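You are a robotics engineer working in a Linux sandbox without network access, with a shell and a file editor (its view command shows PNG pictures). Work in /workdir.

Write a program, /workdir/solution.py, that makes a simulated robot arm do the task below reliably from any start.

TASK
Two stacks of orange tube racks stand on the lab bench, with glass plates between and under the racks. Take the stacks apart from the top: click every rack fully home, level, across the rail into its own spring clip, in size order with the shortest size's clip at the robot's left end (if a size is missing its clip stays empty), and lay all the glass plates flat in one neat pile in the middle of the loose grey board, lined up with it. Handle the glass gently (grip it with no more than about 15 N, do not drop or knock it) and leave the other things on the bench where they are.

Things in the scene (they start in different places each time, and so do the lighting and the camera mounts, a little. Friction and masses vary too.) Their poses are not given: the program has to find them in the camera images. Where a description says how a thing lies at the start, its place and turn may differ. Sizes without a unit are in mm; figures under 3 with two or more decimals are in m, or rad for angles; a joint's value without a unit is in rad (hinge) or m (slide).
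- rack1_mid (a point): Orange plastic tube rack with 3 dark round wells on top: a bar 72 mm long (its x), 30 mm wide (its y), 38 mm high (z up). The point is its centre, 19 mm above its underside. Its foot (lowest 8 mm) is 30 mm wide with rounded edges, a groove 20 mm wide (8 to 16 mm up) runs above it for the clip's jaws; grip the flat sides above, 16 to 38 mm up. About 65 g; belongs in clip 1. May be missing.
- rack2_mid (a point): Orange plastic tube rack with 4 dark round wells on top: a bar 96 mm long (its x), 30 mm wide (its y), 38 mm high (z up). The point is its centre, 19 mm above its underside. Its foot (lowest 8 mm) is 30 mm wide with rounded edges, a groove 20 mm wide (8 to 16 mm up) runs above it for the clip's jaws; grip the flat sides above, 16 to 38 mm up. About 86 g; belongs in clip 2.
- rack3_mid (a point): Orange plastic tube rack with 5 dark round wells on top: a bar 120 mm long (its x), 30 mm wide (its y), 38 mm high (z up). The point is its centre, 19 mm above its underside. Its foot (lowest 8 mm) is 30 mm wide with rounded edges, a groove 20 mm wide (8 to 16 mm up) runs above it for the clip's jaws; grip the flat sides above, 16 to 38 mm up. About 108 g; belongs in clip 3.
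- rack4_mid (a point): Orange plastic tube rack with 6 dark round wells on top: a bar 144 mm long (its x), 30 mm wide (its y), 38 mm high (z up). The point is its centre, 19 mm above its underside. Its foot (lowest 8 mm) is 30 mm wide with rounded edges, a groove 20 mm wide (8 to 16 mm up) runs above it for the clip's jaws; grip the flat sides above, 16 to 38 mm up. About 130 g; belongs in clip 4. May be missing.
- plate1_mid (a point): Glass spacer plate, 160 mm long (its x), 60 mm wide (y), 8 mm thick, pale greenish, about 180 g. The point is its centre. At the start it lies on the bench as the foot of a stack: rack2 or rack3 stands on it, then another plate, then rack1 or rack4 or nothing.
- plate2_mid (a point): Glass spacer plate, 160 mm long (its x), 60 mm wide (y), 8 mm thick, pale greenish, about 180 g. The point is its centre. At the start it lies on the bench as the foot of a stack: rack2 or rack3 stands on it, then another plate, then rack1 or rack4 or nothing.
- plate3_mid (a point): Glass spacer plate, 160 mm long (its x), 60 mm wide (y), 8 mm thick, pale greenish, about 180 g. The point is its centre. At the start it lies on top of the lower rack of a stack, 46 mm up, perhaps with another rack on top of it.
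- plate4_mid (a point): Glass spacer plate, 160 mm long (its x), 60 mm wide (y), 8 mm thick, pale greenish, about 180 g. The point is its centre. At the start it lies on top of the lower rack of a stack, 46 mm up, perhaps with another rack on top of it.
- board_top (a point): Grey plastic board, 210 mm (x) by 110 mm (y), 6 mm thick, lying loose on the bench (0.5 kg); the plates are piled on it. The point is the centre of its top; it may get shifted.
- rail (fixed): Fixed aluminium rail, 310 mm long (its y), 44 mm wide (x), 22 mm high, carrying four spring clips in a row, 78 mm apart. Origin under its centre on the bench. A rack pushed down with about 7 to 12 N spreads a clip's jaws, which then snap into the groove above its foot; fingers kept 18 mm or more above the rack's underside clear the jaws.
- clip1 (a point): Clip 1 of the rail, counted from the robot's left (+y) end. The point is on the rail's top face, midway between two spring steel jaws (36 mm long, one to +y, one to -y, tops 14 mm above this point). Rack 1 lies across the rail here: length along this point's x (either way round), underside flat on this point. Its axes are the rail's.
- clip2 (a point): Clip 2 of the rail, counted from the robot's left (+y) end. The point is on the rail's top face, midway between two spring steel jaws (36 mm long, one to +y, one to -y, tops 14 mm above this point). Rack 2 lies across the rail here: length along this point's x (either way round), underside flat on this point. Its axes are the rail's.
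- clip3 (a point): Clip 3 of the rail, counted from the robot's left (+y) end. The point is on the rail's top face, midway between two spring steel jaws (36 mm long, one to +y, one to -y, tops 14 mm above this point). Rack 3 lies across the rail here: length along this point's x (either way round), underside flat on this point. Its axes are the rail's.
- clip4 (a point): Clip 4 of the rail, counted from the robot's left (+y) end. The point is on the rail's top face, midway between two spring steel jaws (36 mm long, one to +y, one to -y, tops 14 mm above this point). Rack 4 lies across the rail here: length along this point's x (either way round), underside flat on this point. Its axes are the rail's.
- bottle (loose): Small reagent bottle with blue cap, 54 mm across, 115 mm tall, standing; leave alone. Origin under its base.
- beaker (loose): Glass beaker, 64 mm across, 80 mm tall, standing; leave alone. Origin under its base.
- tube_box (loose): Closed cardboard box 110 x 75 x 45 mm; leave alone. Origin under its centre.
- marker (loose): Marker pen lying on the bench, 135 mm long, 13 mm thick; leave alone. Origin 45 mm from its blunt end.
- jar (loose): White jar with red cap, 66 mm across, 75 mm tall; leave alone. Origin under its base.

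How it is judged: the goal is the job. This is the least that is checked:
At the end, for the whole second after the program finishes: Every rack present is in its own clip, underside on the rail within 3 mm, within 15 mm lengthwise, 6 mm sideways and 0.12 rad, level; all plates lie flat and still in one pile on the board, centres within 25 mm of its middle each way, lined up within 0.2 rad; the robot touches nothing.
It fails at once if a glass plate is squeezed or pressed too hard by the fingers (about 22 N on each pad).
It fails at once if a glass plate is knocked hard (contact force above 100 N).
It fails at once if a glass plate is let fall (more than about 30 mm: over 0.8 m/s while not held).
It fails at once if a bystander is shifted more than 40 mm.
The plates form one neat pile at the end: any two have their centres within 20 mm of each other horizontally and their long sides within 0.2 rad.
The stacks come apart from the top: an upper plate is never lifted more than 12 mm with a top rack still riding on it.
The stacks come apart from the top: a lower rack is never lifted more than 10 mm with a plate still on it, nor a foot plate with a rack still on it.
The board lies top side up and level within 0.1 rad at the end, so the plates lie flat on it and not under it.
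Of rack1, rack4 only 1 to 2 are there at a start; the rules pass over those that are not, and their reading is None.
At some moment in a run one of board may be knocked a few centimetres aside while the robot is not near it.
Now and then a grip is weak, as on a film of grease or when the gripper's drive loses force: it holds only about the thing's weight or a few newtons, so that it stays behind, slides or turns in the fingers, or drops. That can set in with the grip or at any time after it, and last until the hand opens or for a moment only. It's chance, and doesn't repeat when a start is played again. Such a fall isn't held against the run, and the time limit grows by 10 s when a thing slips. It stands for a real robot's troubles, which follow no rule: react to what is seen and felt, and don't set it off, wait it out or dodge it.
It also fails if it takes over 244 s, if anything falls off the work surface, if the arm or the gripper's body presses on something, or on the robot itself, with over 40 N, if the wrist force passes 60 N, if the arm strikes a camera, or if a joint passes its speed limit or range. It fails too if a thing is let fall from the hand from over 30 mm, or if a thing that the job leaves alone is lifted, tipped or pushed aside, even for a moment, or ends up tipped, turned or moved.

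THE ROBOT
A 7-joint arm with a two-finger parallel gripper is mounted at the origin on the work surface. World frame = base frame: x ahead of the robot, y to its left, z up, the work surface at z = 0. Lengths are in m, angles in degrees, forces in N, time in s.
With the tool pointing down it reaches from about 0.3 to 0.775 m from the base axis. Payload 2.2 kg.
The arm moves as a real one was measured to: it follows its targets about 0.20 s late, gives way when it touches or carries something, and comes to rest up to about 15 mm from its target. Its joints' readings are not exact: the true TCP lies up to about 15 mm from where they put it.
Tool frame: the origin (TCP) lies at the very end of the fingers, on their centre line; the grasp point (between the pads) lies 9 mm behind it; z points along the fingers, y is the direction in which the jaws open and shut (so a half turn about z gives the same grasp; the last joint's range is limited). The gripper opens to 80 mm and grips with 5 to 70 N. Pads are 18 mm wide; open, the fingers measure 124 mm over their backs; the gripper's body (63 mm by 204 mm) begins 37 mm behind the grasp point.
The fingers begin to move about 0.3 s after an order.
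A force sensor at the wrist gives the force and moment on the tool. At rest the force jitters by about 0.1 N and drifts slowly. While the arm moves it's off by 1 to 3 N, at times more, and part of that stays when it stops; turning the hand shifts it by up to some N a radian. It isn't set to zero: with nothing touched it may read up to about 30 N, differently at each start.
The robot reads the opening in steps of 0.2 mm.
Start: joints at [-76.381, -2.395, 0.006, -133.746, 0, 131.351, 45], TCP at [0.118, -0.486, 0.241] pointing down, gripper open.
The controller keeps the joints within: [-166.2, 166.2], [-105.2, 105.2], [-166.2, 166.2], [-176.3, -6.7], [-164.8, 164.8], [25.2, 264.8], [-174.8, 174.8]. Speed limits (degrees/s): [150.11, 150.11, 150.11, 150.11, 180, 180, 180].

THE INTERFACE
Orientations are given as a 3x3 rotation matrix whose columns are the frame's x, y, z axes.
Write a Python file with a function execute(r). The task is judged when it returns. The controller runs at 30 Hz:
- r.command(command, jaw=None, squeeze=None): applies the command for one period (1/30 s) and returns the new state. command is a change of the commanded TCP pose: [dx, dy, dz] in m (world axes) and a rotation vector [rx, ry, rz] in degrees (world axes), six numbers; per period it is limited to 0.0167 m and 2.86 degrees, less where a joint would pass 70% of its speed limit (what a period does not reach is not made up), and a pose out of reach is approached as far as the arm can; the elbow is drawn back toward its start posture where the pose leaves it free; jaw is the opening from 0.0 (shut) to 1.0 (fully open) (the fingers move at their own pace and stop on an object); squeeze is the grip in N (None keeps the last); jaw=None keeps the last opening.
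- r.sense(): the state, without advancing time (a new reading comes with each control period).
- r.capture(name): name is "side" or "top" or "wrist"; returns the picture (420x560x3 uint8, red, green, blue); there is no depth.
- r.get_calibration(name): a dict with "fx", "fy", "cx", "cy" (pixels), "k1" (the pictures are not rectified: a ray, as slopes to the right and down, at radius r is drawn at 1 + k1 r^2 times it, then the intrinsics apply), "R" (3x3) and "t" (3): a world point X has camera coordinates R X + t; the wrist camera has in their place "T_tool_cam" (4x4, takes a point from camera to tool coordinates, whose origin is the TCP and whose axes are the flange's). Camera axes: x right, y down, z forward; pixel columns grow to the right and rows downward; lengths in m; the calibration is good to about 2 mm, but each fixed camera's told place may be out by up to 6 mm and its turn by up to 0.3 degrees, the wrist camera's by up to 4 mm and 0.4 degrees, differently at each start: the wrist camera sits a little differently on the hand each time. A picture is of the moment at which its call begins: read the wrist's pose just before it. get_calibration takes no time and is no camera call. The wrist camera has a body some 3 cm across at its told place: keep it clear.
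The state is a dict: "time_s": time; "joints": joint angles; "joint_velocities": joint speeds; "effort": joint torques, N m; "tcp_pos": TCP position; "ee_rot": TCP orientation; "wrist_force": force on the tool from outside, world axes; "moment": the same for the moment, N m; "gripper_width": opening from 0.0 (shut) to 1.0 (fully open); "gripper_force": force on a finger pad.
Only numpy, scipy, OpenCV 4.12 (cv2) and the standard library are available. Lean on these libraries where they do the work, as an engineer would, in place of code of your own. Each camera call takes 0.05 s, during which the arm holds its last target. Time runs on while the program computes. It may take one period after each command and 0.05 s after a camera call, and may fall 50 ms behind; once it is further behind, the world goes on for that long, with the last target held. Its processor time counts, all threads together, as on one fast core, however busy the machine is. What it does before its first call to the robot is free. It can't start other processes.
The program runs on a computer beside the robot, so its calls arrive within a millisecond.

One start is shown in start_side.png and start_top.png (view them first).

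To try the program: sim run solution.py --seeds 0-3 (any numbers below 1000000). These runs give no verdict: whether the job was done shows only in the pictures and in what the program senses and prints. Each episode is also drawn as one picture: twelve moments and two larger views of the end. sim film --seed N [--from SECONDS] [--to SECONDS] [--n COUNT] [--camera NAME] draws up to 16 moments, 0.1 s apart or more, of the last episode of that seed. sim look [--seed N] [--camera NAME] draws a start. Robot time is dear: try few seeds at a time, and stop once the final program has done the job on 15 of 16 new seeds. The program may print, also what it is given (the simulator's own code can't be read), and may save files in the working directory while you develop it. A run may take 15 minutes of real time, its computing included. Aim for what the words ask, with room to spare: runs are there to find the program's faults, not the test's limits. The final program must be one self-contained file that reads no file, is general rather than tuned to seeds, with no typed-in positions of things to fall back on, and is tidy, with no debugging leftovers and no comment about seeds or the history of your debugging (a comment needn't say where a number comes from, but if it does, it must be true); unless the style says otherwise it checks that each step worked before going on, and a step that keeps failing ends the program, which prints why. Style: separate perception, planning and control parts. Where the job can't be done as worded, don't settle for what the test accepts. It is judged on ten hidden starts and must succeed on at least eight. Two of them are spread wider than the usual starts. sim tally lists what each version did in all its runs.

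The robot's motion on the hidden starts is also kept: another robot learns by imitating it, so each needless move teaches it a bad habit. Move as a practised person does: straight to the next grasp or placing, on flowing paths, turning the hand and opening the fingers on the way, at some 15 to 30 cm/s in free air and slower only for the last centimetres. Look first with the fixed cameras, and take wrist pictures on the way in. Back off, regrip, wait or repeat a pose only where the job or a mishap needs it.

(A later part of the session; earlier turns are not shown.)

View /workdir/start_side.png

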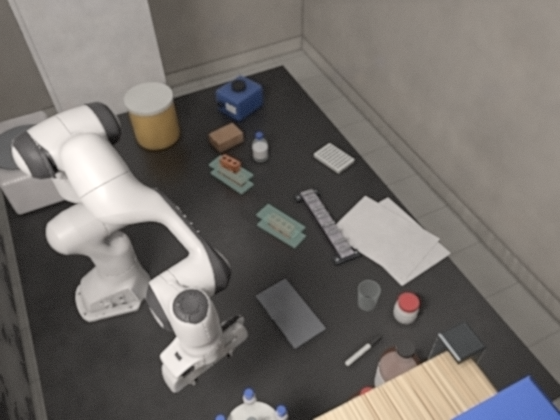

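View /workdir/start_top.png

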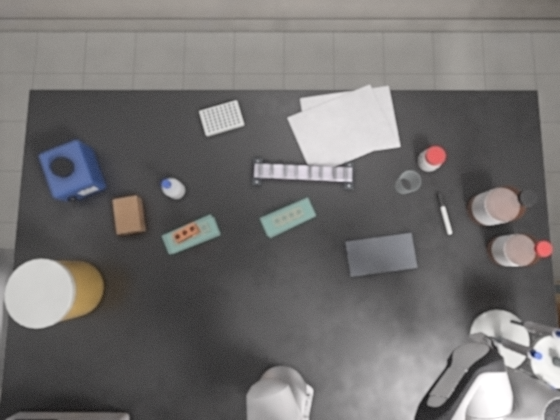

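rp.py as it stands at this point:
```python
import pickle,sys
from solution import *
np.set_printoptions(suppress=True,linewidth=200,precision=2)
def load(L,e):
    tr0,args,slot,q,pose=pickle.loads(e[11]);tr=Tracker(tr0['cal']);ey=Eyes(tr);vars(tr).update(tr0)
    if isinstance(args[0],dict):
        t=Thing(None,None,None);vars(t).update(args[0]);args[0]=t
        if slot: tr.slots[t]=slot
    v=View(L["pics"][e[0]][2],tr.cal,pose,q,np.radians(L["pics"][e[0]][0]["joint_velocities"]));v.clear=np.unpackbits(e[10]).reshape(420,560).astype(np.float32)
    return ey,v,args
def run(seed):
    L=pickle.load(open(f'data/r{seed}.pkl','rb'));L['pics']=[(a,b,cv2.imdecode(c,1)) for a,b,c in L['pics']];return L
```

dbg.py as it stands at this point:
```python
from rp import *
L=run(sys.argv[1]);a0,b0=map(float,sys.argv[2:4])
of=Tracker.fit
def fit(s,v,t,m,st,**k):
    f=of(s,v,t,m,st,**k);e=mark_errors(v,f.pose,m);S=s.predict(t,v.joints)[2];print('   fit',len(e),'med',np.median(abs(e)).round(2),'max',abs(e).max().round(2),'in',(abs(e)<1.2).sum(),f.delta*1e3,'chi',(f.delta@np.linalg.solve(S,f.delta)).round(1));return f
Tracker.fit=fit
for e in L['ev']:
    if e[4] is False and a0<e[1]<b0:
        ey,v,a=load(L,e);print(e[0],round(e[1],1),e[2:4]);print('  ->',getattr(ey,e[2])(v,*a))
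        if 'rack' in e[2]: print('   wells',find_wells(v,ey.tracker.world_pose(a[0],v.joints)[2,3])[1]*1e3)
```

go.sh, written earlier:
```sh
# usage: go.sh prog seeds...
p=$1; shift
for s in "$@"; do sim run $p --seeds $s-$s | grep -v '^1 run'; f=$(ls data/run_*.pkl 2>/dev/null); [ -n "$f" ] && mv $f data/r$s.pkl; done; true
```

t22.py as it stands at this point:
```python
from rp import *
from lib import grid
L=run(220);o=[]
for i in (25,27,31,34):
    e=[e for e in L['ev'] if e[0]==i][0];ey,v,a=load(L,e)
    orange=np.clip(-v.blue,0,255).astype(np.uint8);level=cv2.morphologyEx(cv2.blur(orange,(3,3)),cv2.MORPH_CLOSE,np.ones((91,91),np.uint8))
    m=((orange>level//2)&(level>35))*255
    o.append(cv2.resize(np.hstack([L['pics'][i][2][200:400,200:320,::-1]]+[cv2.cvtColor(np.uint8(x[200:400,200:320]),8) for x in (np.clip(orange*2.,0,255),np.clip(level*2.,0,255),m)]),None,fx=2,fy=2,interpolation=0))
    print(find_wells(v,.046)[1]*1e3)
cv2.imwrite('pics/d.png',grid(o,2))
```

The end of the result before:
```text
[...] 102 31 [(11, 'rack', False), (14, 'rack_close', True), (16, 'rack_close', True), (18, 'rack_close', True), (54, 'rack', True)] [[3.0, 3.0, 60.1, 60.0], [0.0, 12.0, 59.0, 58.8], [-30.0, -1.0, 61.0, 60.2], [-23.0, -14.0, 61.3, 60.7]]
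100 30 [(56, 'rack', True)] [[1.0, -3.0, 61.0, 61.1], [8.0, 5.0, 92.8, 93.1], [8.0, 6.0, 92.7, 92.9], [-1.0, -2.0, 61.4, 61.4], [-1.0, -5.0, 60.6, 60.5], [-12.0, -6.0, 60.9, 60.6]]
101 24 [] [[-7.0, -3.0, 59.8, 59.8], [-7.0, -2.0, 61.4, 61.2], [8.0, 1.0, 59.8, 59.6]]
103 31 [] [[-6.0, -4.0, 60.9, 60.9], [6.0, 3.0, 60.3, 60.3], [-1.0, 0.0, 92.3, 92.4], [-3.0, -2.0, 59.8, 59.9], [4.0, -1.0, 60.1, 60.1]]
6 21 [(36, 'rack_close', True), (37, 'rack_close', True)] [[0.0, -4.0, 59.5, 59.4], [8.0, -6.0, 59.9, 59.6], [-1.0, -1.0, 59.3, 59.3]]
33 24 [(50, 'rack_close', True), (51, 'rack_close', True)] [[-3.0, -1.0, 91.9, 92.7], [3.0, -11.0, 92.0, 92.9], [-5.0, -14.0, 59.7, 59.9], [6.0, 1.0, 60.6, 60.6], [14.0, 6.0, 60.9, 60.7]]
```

```bash
cd /workdir && python3 an.py 102 i 9 17.5; python3 - <<'E'
from rp import *
L=run(102);e=[e for e in L['ev'] if e[0]==11][0];ey,v,a=load(L,e);w=find_wells(v,a[0].pose[2,3]);print(w,a[1:],[row_goes_on(v,r) for r in well_rows(*w)])
E
```

View /workdir/pics/i.png

```text
10 pictures
(array([[ 0.46,  0.02,  0.09],
       [ 0.47,  0.  ,  0.09],
       [ 0.57, -0.01,  0.09],
       [ 0.59, -0.01,  0.09],
       [ 0.61, -0.02,  0.09],
       [ 0.63, -0.02,  0.09],
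       [ 0.65, -0.02,  0.09]]), array([0.02, 0.02, 0.01, 0.01, 0.01, 0.01, 0.01])) [(1,)] [array([False,  True]), array([False,  True])]
```

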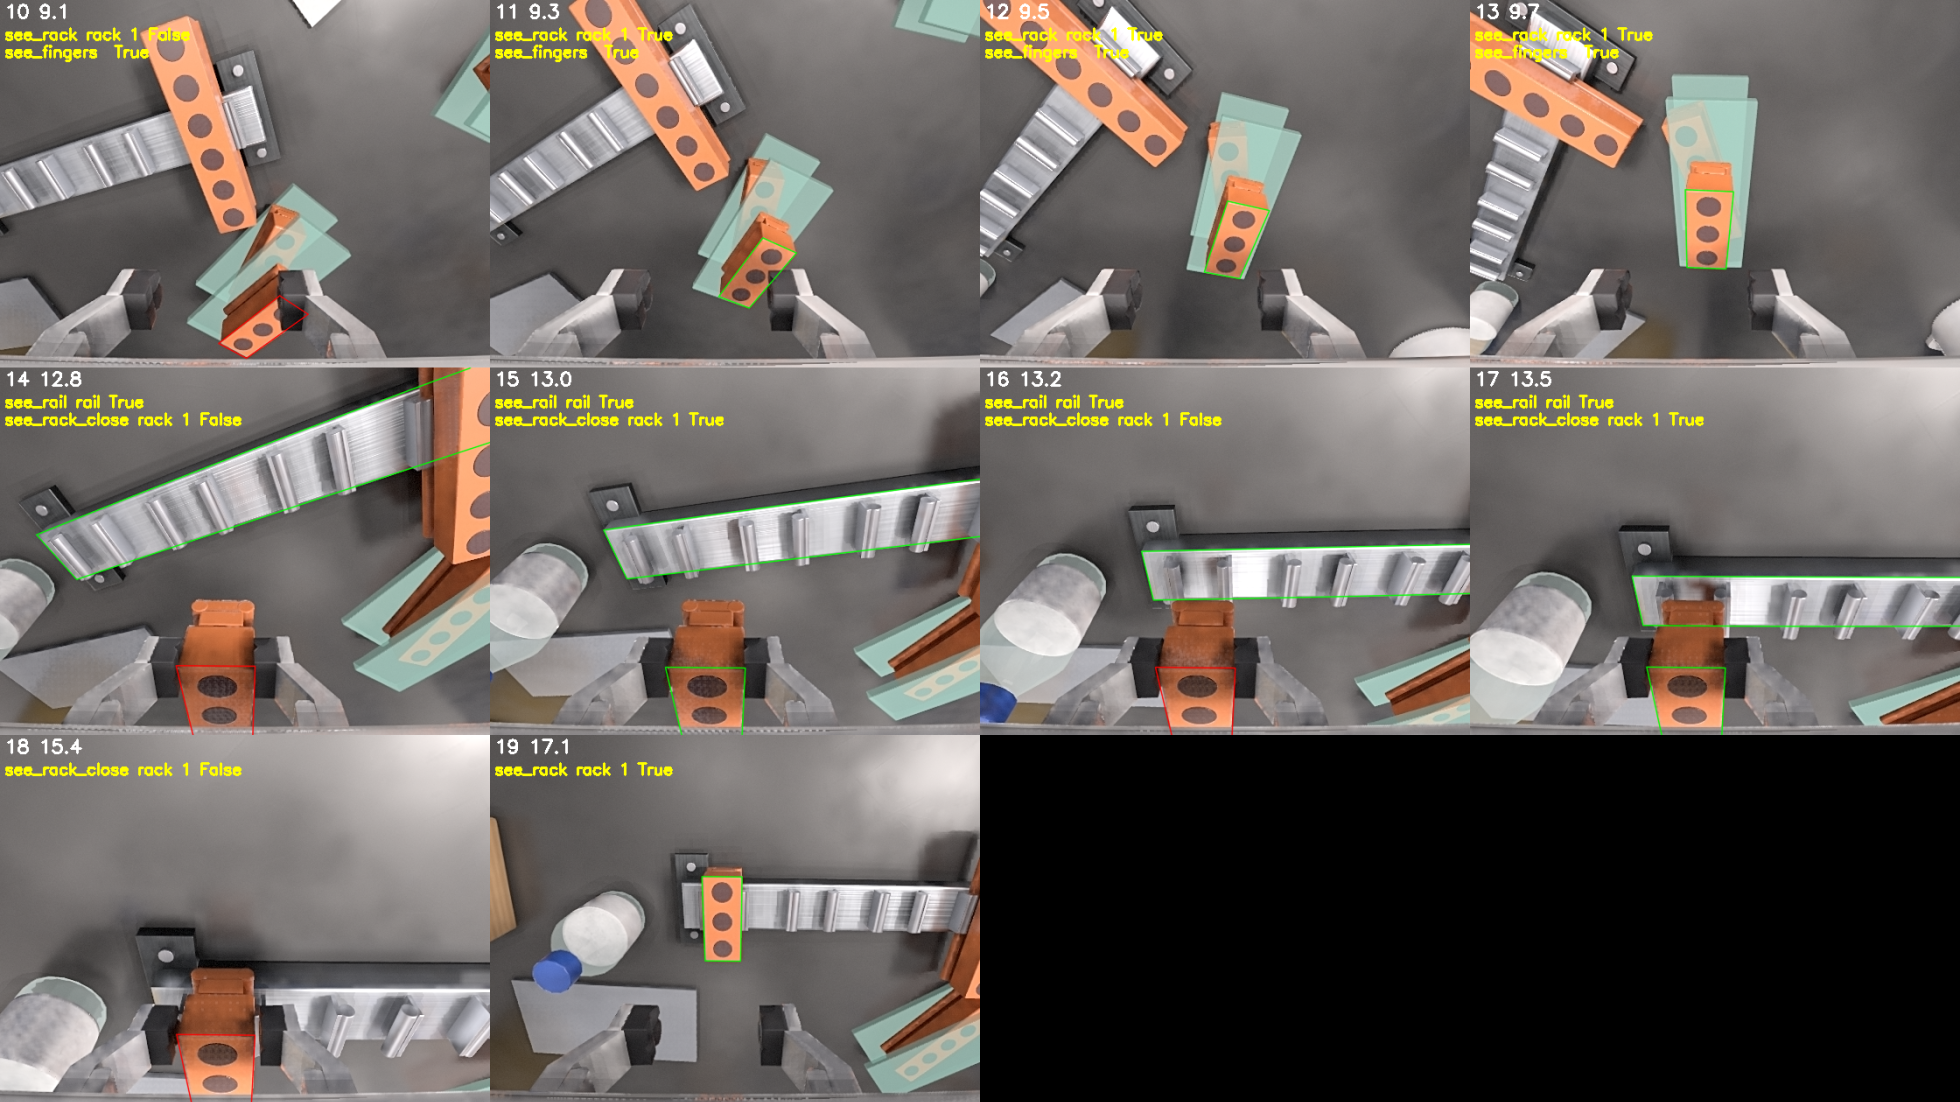

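```bash
cd /workdir && cat > src/fault.py <<'E'
_F = dict(n=0, until=-1, job=None, done=set())
_pl = Job.place
def _place(self, thing, step):
    _F['n'] += 1; _F['job'] = self; _F['t0'] = self.arm.time
    return _pl(self, thing, step)
Job.place = _place
def _fault(st, jaw, squeeze):
    job, t = _F['job'], st['time_s']
    if job and job.arm.holding and _F['n'] in _PLAN and _F['n'] not in _F['done']:
        when, dur = _PLAN[_F['n']]
        if (t - _F['t0'] > when) if when > 0 else (job.arm.pose[2, 3] < -when and np.linalg.norm(job.arm.error()[:2]) < .004 and t - _F['t0'] > 1):
            _F['done'].add(_F['n']); _F['until'] = t + dur; _F['w'] = st['gripper_width'] + .02
            print('INJECT', job.arm.holding, round(t, 1), job.arm.pose[:3, 3].round(3))
    return (_F['w'], squeeze) if t < _F['until'] else (jaw, squeeze)
E
cat > inj.sh <<'E'
# inj.sh seed "{n:(when,dur)}"
(cat dev.py; echo "_PLAN = $2"; cat src/fault.py) > dev3.py; sh go.sh dev3.py $1
E
sh go.sh dev.py 220; sh inj.sh 103 "{1:(0.7,0.25),2:(0.8,0.25)}"
```

```text
seed 220: ran (96.12 s, 2.15 s of it while the program computed)
  peaks (forces smoothed over 0.04 s; joint_speed as a share of its limit): {'wrist_N': 16.47, 'joint_speed': 0.5}
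  printed:
        True 0.008 [0. 0.] (0, 0) 8 1
    rack 1 16.5 True [-0.5  1.  -1.   0.4  3.8 -0.1] [-0.   1.2 -0.2  0.4  8.5  1. ]
        True 0.001 [0. 0.] (1, 0) 8 1
    plate 24.0 True [ 0.1  0.3  0.4  2.1 -0.   0.8] [0.1 0.4 0.3 2.1 0.2 1. ]
        True 0.005 [0. 0.] (1, 0) 8 1
    rack 3 31.6 True [-0.2 -0.8  0.5  0.9 -0.1 -0.2] [-0.4 -0.9  0.8  0.9 -1.7  3. ]
        True 0.014 [0. 0.] (0, 0) 8 0
    rack 4 43.6 True [-0.   0.3 -0.2  0.5  0.8  1. ] [0.1 0.4 0.1 0.5 5.5 0.9]
    47.4 s: the board has been knocked 38 mm aside
        True 0.001 [0. 0.] (1, 0) 8 1
    plate 52.0 True [ 0.2  0.4  0.9  2.9 -0.6  1.3] [ 0.5  0.   5.4  2.8  4.  -0.8]
    52.0 s: plate is not properly in its place
        False inf [-0.01  0.  ] (1, 0) 8 1
    plate 61.6 True [-0.1 -0.1  0.8  0.9  0.9  0.1] [ 0.3 -0.8  4.5  0.9  1.4  0.2]
        True 0.007 [0. 0.] (1, 0) 8 1
    plate 68.3 True [-0.1  0.1  0.7  0.5  1.8 -0.1] [-0.2 -0.  -0.   0.4  6.1 -1.3]
    72.9 s: rack 2 is not where it was expected
    found rack 2 [ 0.536 -0.4    0.047] 0.0
        True 0.008 [0. 0.] (1, 0) 8 1
    rack 2 84.0 True [-0.2 -0.2  0.5  0.2 -0.4 -1. ] [-0.3 -0.1  0.6  0.2  2.5 -0.1]
        True 0.001 [0. 0.] (1, 0) 8 1
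    plate 92.6 True [ 0.6  0.4  0.8  3.6 -1.2  0. ] [-0.2  0.4  0.4  3.6  3.4 -3.3]
    pile [-0.2  0.2  1.4 -3.  -2.1 -1.4]
    Done after 94 s.
seed 220 drawn, picture: /workdir/pics/film_111_220.png
seed 103: ran (14.27 s, 0.43 s of it while the program computed)
  peaks (forces smoothed over 0.04 s; joint_speed as a share of its limit): {'wrist_N': 2.23, 'joint_speed': 0.35}
  printed:
    INJECT rack 4 5.1 [ 0.484 -0.17   0.111]
    5.8 s: rack 4 slipped out of the fingers
    Stopped: rack 4 cannot be seen.
seed 103 drawn, picture: /workdir/pics/film_112_103.png
```

```bash
cd /workdir && python3 an.py 220 i 49 59 && cp pics/i.png pics/i6.png; python3 an.py 220 e 36 75 | cut -c1-110; python3 dbg.py 220 70 74 | tail -12; python3 an.py 220 f 69 78
```

View /workdir/pics/i6.png

View /workdir/pics/film_112_103.png

```text
20 pictures
36 36.9 see_plate_close plate True 15ms [(array([485.31, -48.08,   8.13]), -67.1)] [ 0.47  0.02  0.19 -0.79  1
37 38.07 see_rack rack 4 True 3ms [(array([ 345.  , -183.28,   38.07]), -74.6)] [ 0.46  0.03  0.2  -0.74  1.56
37 38.07 see_fingers  False 3ms [] [ 0.46  0.03  0.2  -0.74  1.56 -0.67 -0.27] [-0.81  3.83 -2.69  4.75  1.84 
38 38.28 see_rack rack 4 True 4ms [(array([ 345.27, -183.2 ,   37.92]), -74.6)] [ 0.44  0.04  0.22 -0.71  1.57
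38 38.28 see_fingers  False 7ms [] [ 0.44  0.04  0.22 -0.71  1.57 -0.67 -0.28] [-0.79  3.83 -2.69  4.76  1.71 
39 38.5 see_rack rack 4 True 8ms [(array([ 345.44, -183.1 ,   37.94]), -74.6)] [ 0.44  0.05  0.2  -0.71  1.58 
39 38.5 see_fingers  False 3ms [] [ 0.44  0.05  0.2  -0.71  1.58 -0.65 -0.29] [-0.79  3.83 -2.68  4.75  1.64 -
40 41.25 see_rail rail True 7ms [(array([619.46, -37.93,  22.28]), 5.8)] [ 0.46  0.09  0.16 -0.69  1.58 -0.7  
40 41.25 see_rack_close rack 4 True 7ms [(array([ 520.56, -165.09,  129.11]), -25.0)] [ 0.46  0.09  0.16 -0.69
41 41.5 see_rail rail True 11ms [(array([619.54, -37.84,  22.27]), 5.8)] [ 0.43  0.09  0.18 -0.69  1.58 -0.71 
41 41.5 see_rack_close rack 4 True 8ms [(array([ 577.18, -159.84,  128.43]), -9.8)] [ 0.43  0.09  0.18 -0.69  
42 41.72 see_rail rail True 11ms [(array([619.58, -37.75,  22.28]), 5.8)] [ 0.41  0.09  0.2  -0.69  1.59 -0.71
42 41.72 see_rack_close rack 4 True 3ms [(array([ 616.78, -154.35,  118.45]), 2.1)] [ 0.41  0.09  0.2  -0.69  
43 43.57 see_rack_close rack 4 True 8ms [(array([ 631.4 , -153.79,   60.34]), 5.8)] [ 0.41  0.09  0.2  -0.69  
44 45.28 see_flat plate True 27ms [(array([ 531.7 , -399.18,   53.49]), -72.3)] [ 0.43  0.04  0.18 -0.7   1.54
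44 45.28 see_fingers  True 3ms [] [ 0.43  0.04  0.18 -0.7   1.54 -0.68 -0.36] [-0.76  3.83 -2.61  4.45  1.23 -
45 45.57 see_flat plate True 11ms [(array([ 531.77, -398.92,   53.32]), -72.1)] [ 0.41  0.04  0.19 -0.68  1.53
46 45.78 see_flat plate True 16ms [(array([ 532.21, -397.95,   53.75]), -72.2)] [ 0.37  0.09  0.18 -0.63  1.52
46 45.78 peek rack 2 None 8ms [(array([ 535.9 , -399.49,   46.  ]), -67.0)] [ 0.37  0.09  0.18 -0.63  1.52 -0.
48 50.15 see_flat board True 23ms [(array([457.94, 273.44,   5.91]), 81.9)] [ 0.36  0.08  0.19 -0.61  1.54 -0.
48 50.15 see_plate_close plate True 11ms [(array([472.98, 170.01,  93.47]), -93.9)] [ 0.36  0.08  0.19 -0.61  
49 50.37 see_flat board True 11ms [(array([458.15, 273.29,   5.88]), 81.8)] [ 0.36  0.07  0.21 -0.6   1.57 -0.
49 50.37 see_plate_close plate True 11ms [(array([466.99, 224.3 ,  92.83]), -96.0)] [ 0.36  0.07  0.21 -0.6   
50 50.58 see_flat board True 12ms [(array([458.43, 273.38,   5.88]), 81.8)] [ 0.34  0.08  0.23 -0.58  1.59 -0.
50 50.58 see_plate_close plate True 12ms [(array([457.74, 264.18,  87.31]), -97.6)] [ 0.34  0.08  0.23 -0.58  
51 50.8 see_flat board True 11ms [(array([458.54, 273.66,   5.91]), 81.8)] [ 0.31  0.09  0.25 -0.58  1.63 -0.6
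51 50.8 see_plate_close plate True 7ms [(array([458.31, 272.94,  67.07]), -98.2)] [ 0.31  0.09  0.25 -0.58  1.
52 52.05 see_plate_close plate True 12ms [(array([458.47, 273.17,  27.26]), -98.2)] [ 0.31  0.1   0.25 -0.57  
53 52.63 see_flat plate True 36ms [(array([459.44, 272.83,  22.16]), -98.2)] [ 0.31  0.09  0.25 -0.57  1.63 -0
55 54.83 see_flat board False 8ms [(array([458.6 , 273.68,   5.92]), 81.8)] [ 0.31  0.09  0.25 -0.57  1.63 -0.
55 54.83 see_plate_close plate True 15ms [(array([459.15, 273.17,  21.92]), -98.2)] [ 0.31  0.09  0.25 -0.57  
56 55.05 see_flat board False 11ms [(array([458.6 , 273.68,   5.92]), 81.8)] [ 0.31  0.09  0.25 -0.57  1.63 -0
56 55.05 see_plate_close plate True 19ms [(array([459.22, 273.15,  21.92]), -98.2)] [ 0.31  0.09  0.25 -0.57  
57 55.27 see_flat board False 12ms [(array([458.6 , 273.68,   5.92]), 81.8)] [ 0.31  0.09  0.25 -0.57  1.63 -0
57 55.27 see_plate_close plate True 12ms [(array([458.79, 273.14,  27.91]), -98.0)] [ 0.31  0.09  0.25 -0.57  
58 55.48 see_flat board False 11ms [(array([458.62, 273.69,   5.92]), 81.8)] [ 0.31  0.09  0.25 -0.57  1.63 -0
58 55.48 see_plate_close plate True 7ms [(array([460.19, 273.75,  33.98]), -98.2)] [ 0.31  0.09  0.25 -0.57  1
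59 55.7 see_flat board False 12ms [(array([458.61, 273.69,   5.92]), 81.8)] [ 0.31  0.09  0.25 -0.57  1.63 -0.
59 55.7 see_plate_close plate True 7ms [(array([459.93, 273.56,  33.72]), -98.2)] [ 0.31  0.09  0.25 -0.57  1.
60 55.92 see_flat board False 12ms [(array([458.61, 273.69,   5.92]), 81.8)] [ 0.31  0.09  0.25 -0.57  1.63 -0
60 55.92 see_plate_close plate True 12ms [(array([460.11, 273.65,  34.29]), -98.2)] [ 0.31  0.09  0.25 -0.57  
61 56.13 see_flat board False 11ms [(array([458.61, 273.69,   5.92]), 81.8)] [ 0.31  0.09  0.25 -0.57  1.63 -0
61 56.13 see_plate_close plate True 7ms [(array([460.13, 273.64,  34.34]), -98.2)] [ 0.31  0.09  0.25 -0.57  1
62 56.35 see_flat board False 11ms [(array([458.61, 273.69,   5.92]), 81.8)] [ 0.31  0.09  0.25 -0.57  1.63 -0
62 56.35 see_plate_close plate True 12ms [(array([460.05, 273.6 ,  34.59]), -98.3)] [ 0.31  0.09  0.25 -0.57  
63 56.57 see_flat board False 12ms [(array([458.61, 273.69,   5.92]), 81.8)] [ 0.31  0.09  0.25 -0.57  1.63 -0
63 56.57 see_plate_close plate True 11ms [(array([459.66, 273.37,  35.03]), -98.2)] [ 0.31  0.09  0.25 -0.57  
64 56.78 see_flat board False 7ms [(array([458.61, 273.69,   5.92]), 81.8)] [ 0.31  0.09  0.25 -0.57  1.63 -0.
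64 56.78 see_plate_close plate True 7ms [(array([459.55, 273.35,  35.11]), -98.2)] [ 0.31  0.09  0.25 -0.57  1
65 57.0 see_flat board False 12ms [(array([458.61, 273.69,   5.92]), 81.8)] [ 0.31  0.09  0.25 -0.57  1.63 -0.
65 57.0 see_plate_close plate True 7ms [(array([459.35, 273.38,  35.19]), -98.2)] [ 0.31  0.09  0.25 -0.57  1.
66 57.22 see_flat board False 11ms [(array([458.61, 273.69,   5.92]), 81.8)] [ 0.31  0.09  0.25 -0.57  1.63 -0
66 57.22 see_plate_close plate True 8ms [(array([459.12, 273.99,  35.4 ]), -98.1)] [ 0.31  0.09  0.25 -0.57  1
67 59.0 see_flat board True 11ms [(array([458.64, 273.64,   5.93]), 81.8)] [ 0.35  0.09  0.23 -0.57  1.67 -0.7
68 59.08 see_flat board True 12ms [(array([458.65, 273.62,   5.93]), 81.8)] [ 0.37  0.09  0.22 -0.57  1.68 -0.
68 59.08 see_plate_close plate True 11ms [(array([458.87, 283.77, 176.75]), -98.2)] [ 0.37  0.09  0.22 -0.57  
69 61.57 see_plate_close plate True 11ms [(array([457.85, 273.4 ,  26.47]), -98.2)] [ 0.36  0.1   0.22 -0.55  
70 63.22 see_flat plate True 20ms [(array([486.32, -51.2 ,   7.43]), -67.0)] [ 0.4   0.07  0.19 -0.54  1.66 -0
71 63.43 see_flat plate True 11ms [(array([486.72, -50.65,   7.46]), -67.1)] [ 0.41  0.08  0.18 -0.53  1.66 -0
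72 63.65 see_flat plate True 7ms [(array([486.99, -50.13,   7.73]), -67.1)] [ 0.42  0.11  0.15 -0.5   1.66 -0.
74 66.48 see_flat board True 11ms [(array([459.2 , 273.81,   5.95]), 81.9)] [ 0.42  0.11  0.14 -0.49  1.67 -0.
74 66.48 see_plate_close plate True 11ms [(array([468.23, 164.12, 100.09]), -87.7)] [ 0.42  0.11  0.14 -0.49  
75 66.73 see_flat board True 12ms [(array([459.26, 273.84,   5.95]), 81.9)] [ 0.42  0.11  0.16 -0.48  1.68 -0.
75 66.73 see_plate_close plate True 11ms [(array([462.82, 226.47,  97.34]), -94.0)] [ 0.42  0.11  0.16 -0.48  
76 66.95 see_flat board True 12ms [(array([459.31, 273.89,   5.96]), 81.9)] [ 0.41  0.11  0.16 -0.49  1.68 -0.
76 66.95 see_plate_close plate True 12ms [(array([457.13, 267.32,  78.67]), -97.1)] [ 0.41  0.11  0.16 -0.49  
77 68.27 see_plate_close plate True 12ms [(array([459.33, 274.12,  29.92]), -98.2)] [ 0.41  0.11  0.16 -0.49  
78 71.12 see_rack rack 2 False 3ms [(array([ 535.9 , -399.49,   46.  ]), -67.0)] [ 0.41  0.11  0.16 -0.49  1.6
79 71.33 see_rack rack 2 False 0ms [(array([ 535.9 , -399.49,   46.  ]), -67.0)] [ 0.41  0.11  0.16 -0.49  1.6
80 71.55 see_rack rack 2 False 4ms [(array([ 535.9 , -399.49,   46.  ]), -67.0)] [ 0.41  0.11  0.16 -0.49  1.6
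81 71.77 see_rack rack 2 False 4ms [(array([ 535.9 , -399.49,   46.  ]), -67.0)] [ 0.41  0.11  0.16 -0.49  1.6
82 71.98 see_rack rack 2 False 0ms [(array([ 535.9 , -399.49,   46.  ]), -67.0)] [ 0.41  0.11  0.16 -0.49  1.6
83 72.2 see_rack rack 2 False 3ms [(array([ 535.9 , -399.49,   46.  ]), -67.0)] [ 0.41  0.11  0.16 -0.49  1.68
84 72.42 see_rack rack 2 False 4ms [(array([ 535.9 , -399.49,   46.  ]), -67.0)] [ 0.41  0.11  0.16 -0.49  1.6
85 72.63 see_rack rack 2 False 4ms [(array([ 535.9 , -399.49,   46.  ]), -67.0)] [ 0.41  0.11  0.16 -0.49  1.6
86 72.85 see_rack rack 2 False 4ms [(array([ 535.9 , -399.49,   46.  ]), -67.0)] [ 0.41  0.11  0.16 -0.49  1.6
87 74.5 see_rack rack 2 False 3ms [(array([ 535.9 , -399.49,   38.  ]), 0.0)] [ 0.41  0.11  0.16 -0.49  1.68 -
83 72.2 ('see_rack', 'rack 2')
  -> False
   wells [15.4  15.71]
84 72.4 ('see_rack', 'rack 2')
  -> False
   wells [15.51 15.7 ]
85 72.6 ('see_rack', 'rack 2')
  -> False
   wells [15.45 15.74]
86 72.8 ('see_rack', 'rack 2')
  -> False
   wells [15.43 15.71]
16 pictures
```

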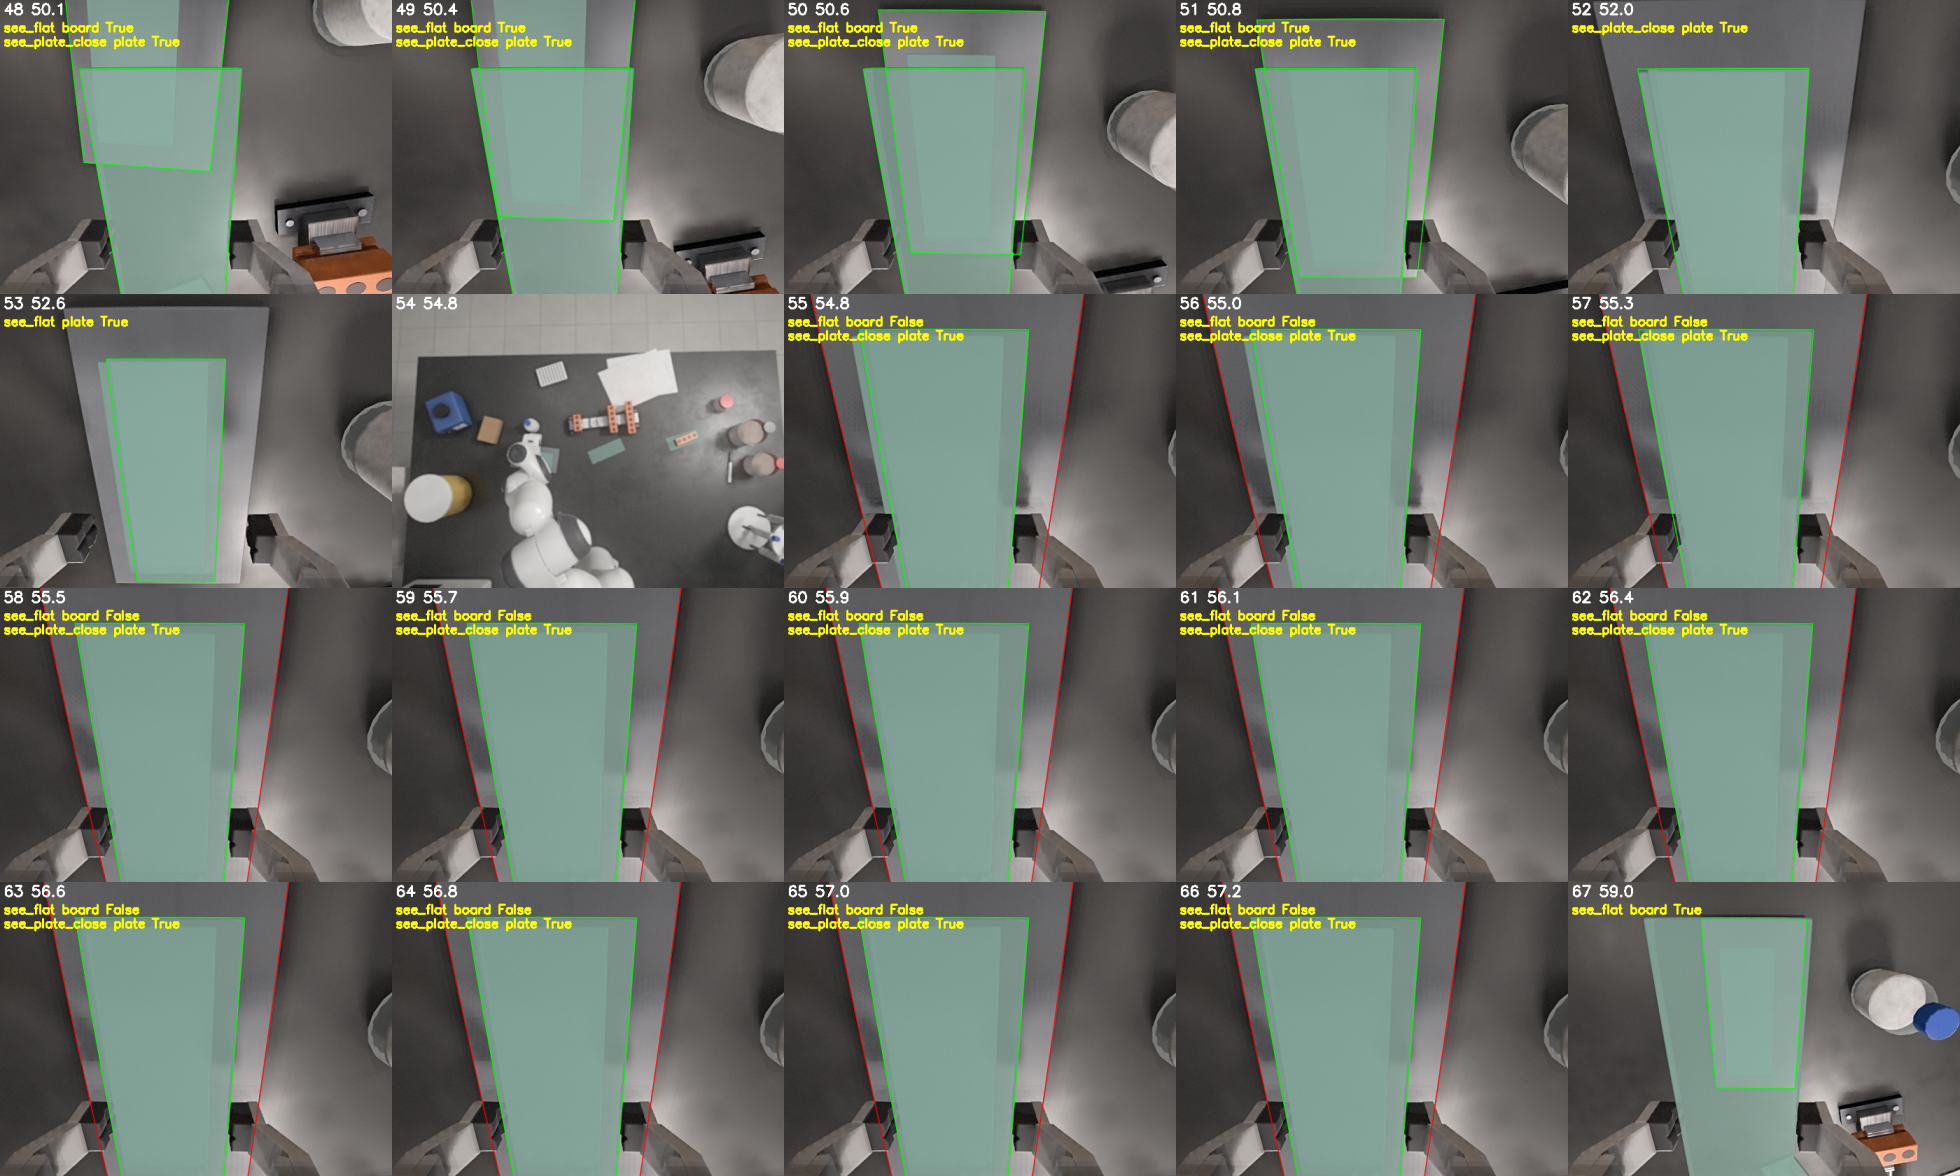

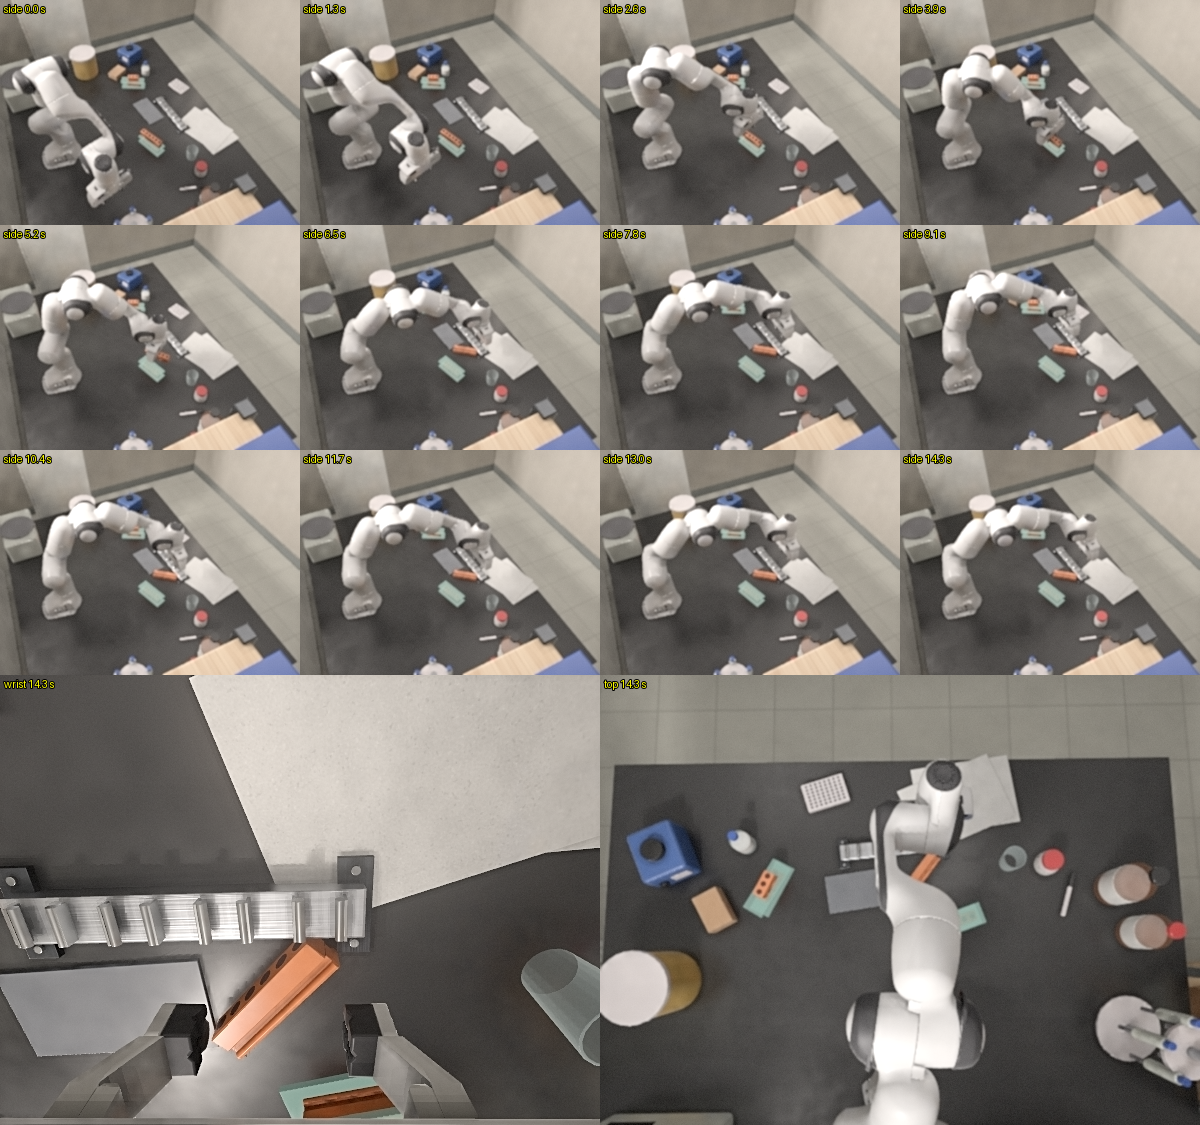

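```bash
cd /workdir && sed -i 's/for i in (25,27,31,34)/for i in (79,81,85,87)/; s/m=((orange>level\/\/2)/m=((orange>np.maximum(cv2.dilate(cv2.blur(orange,(3,3)),cv2.getStructuringElement(2,(11,11)))\/\/2,level\/\/4))/; s/200:400,200:320/180:380,200:320/g' t22.py && python3 t22.py; cp data/r103.pkl data/r903.pkl; python3 an.py 903 i 5 20
```

View /workdir/pics/d.png

View /workdir/pics/i.png

```text
[15.1  15.61]
[15.35 15.64]
[15.45 15.74]
[15.31 15.34 15.36]
5 pictures
```

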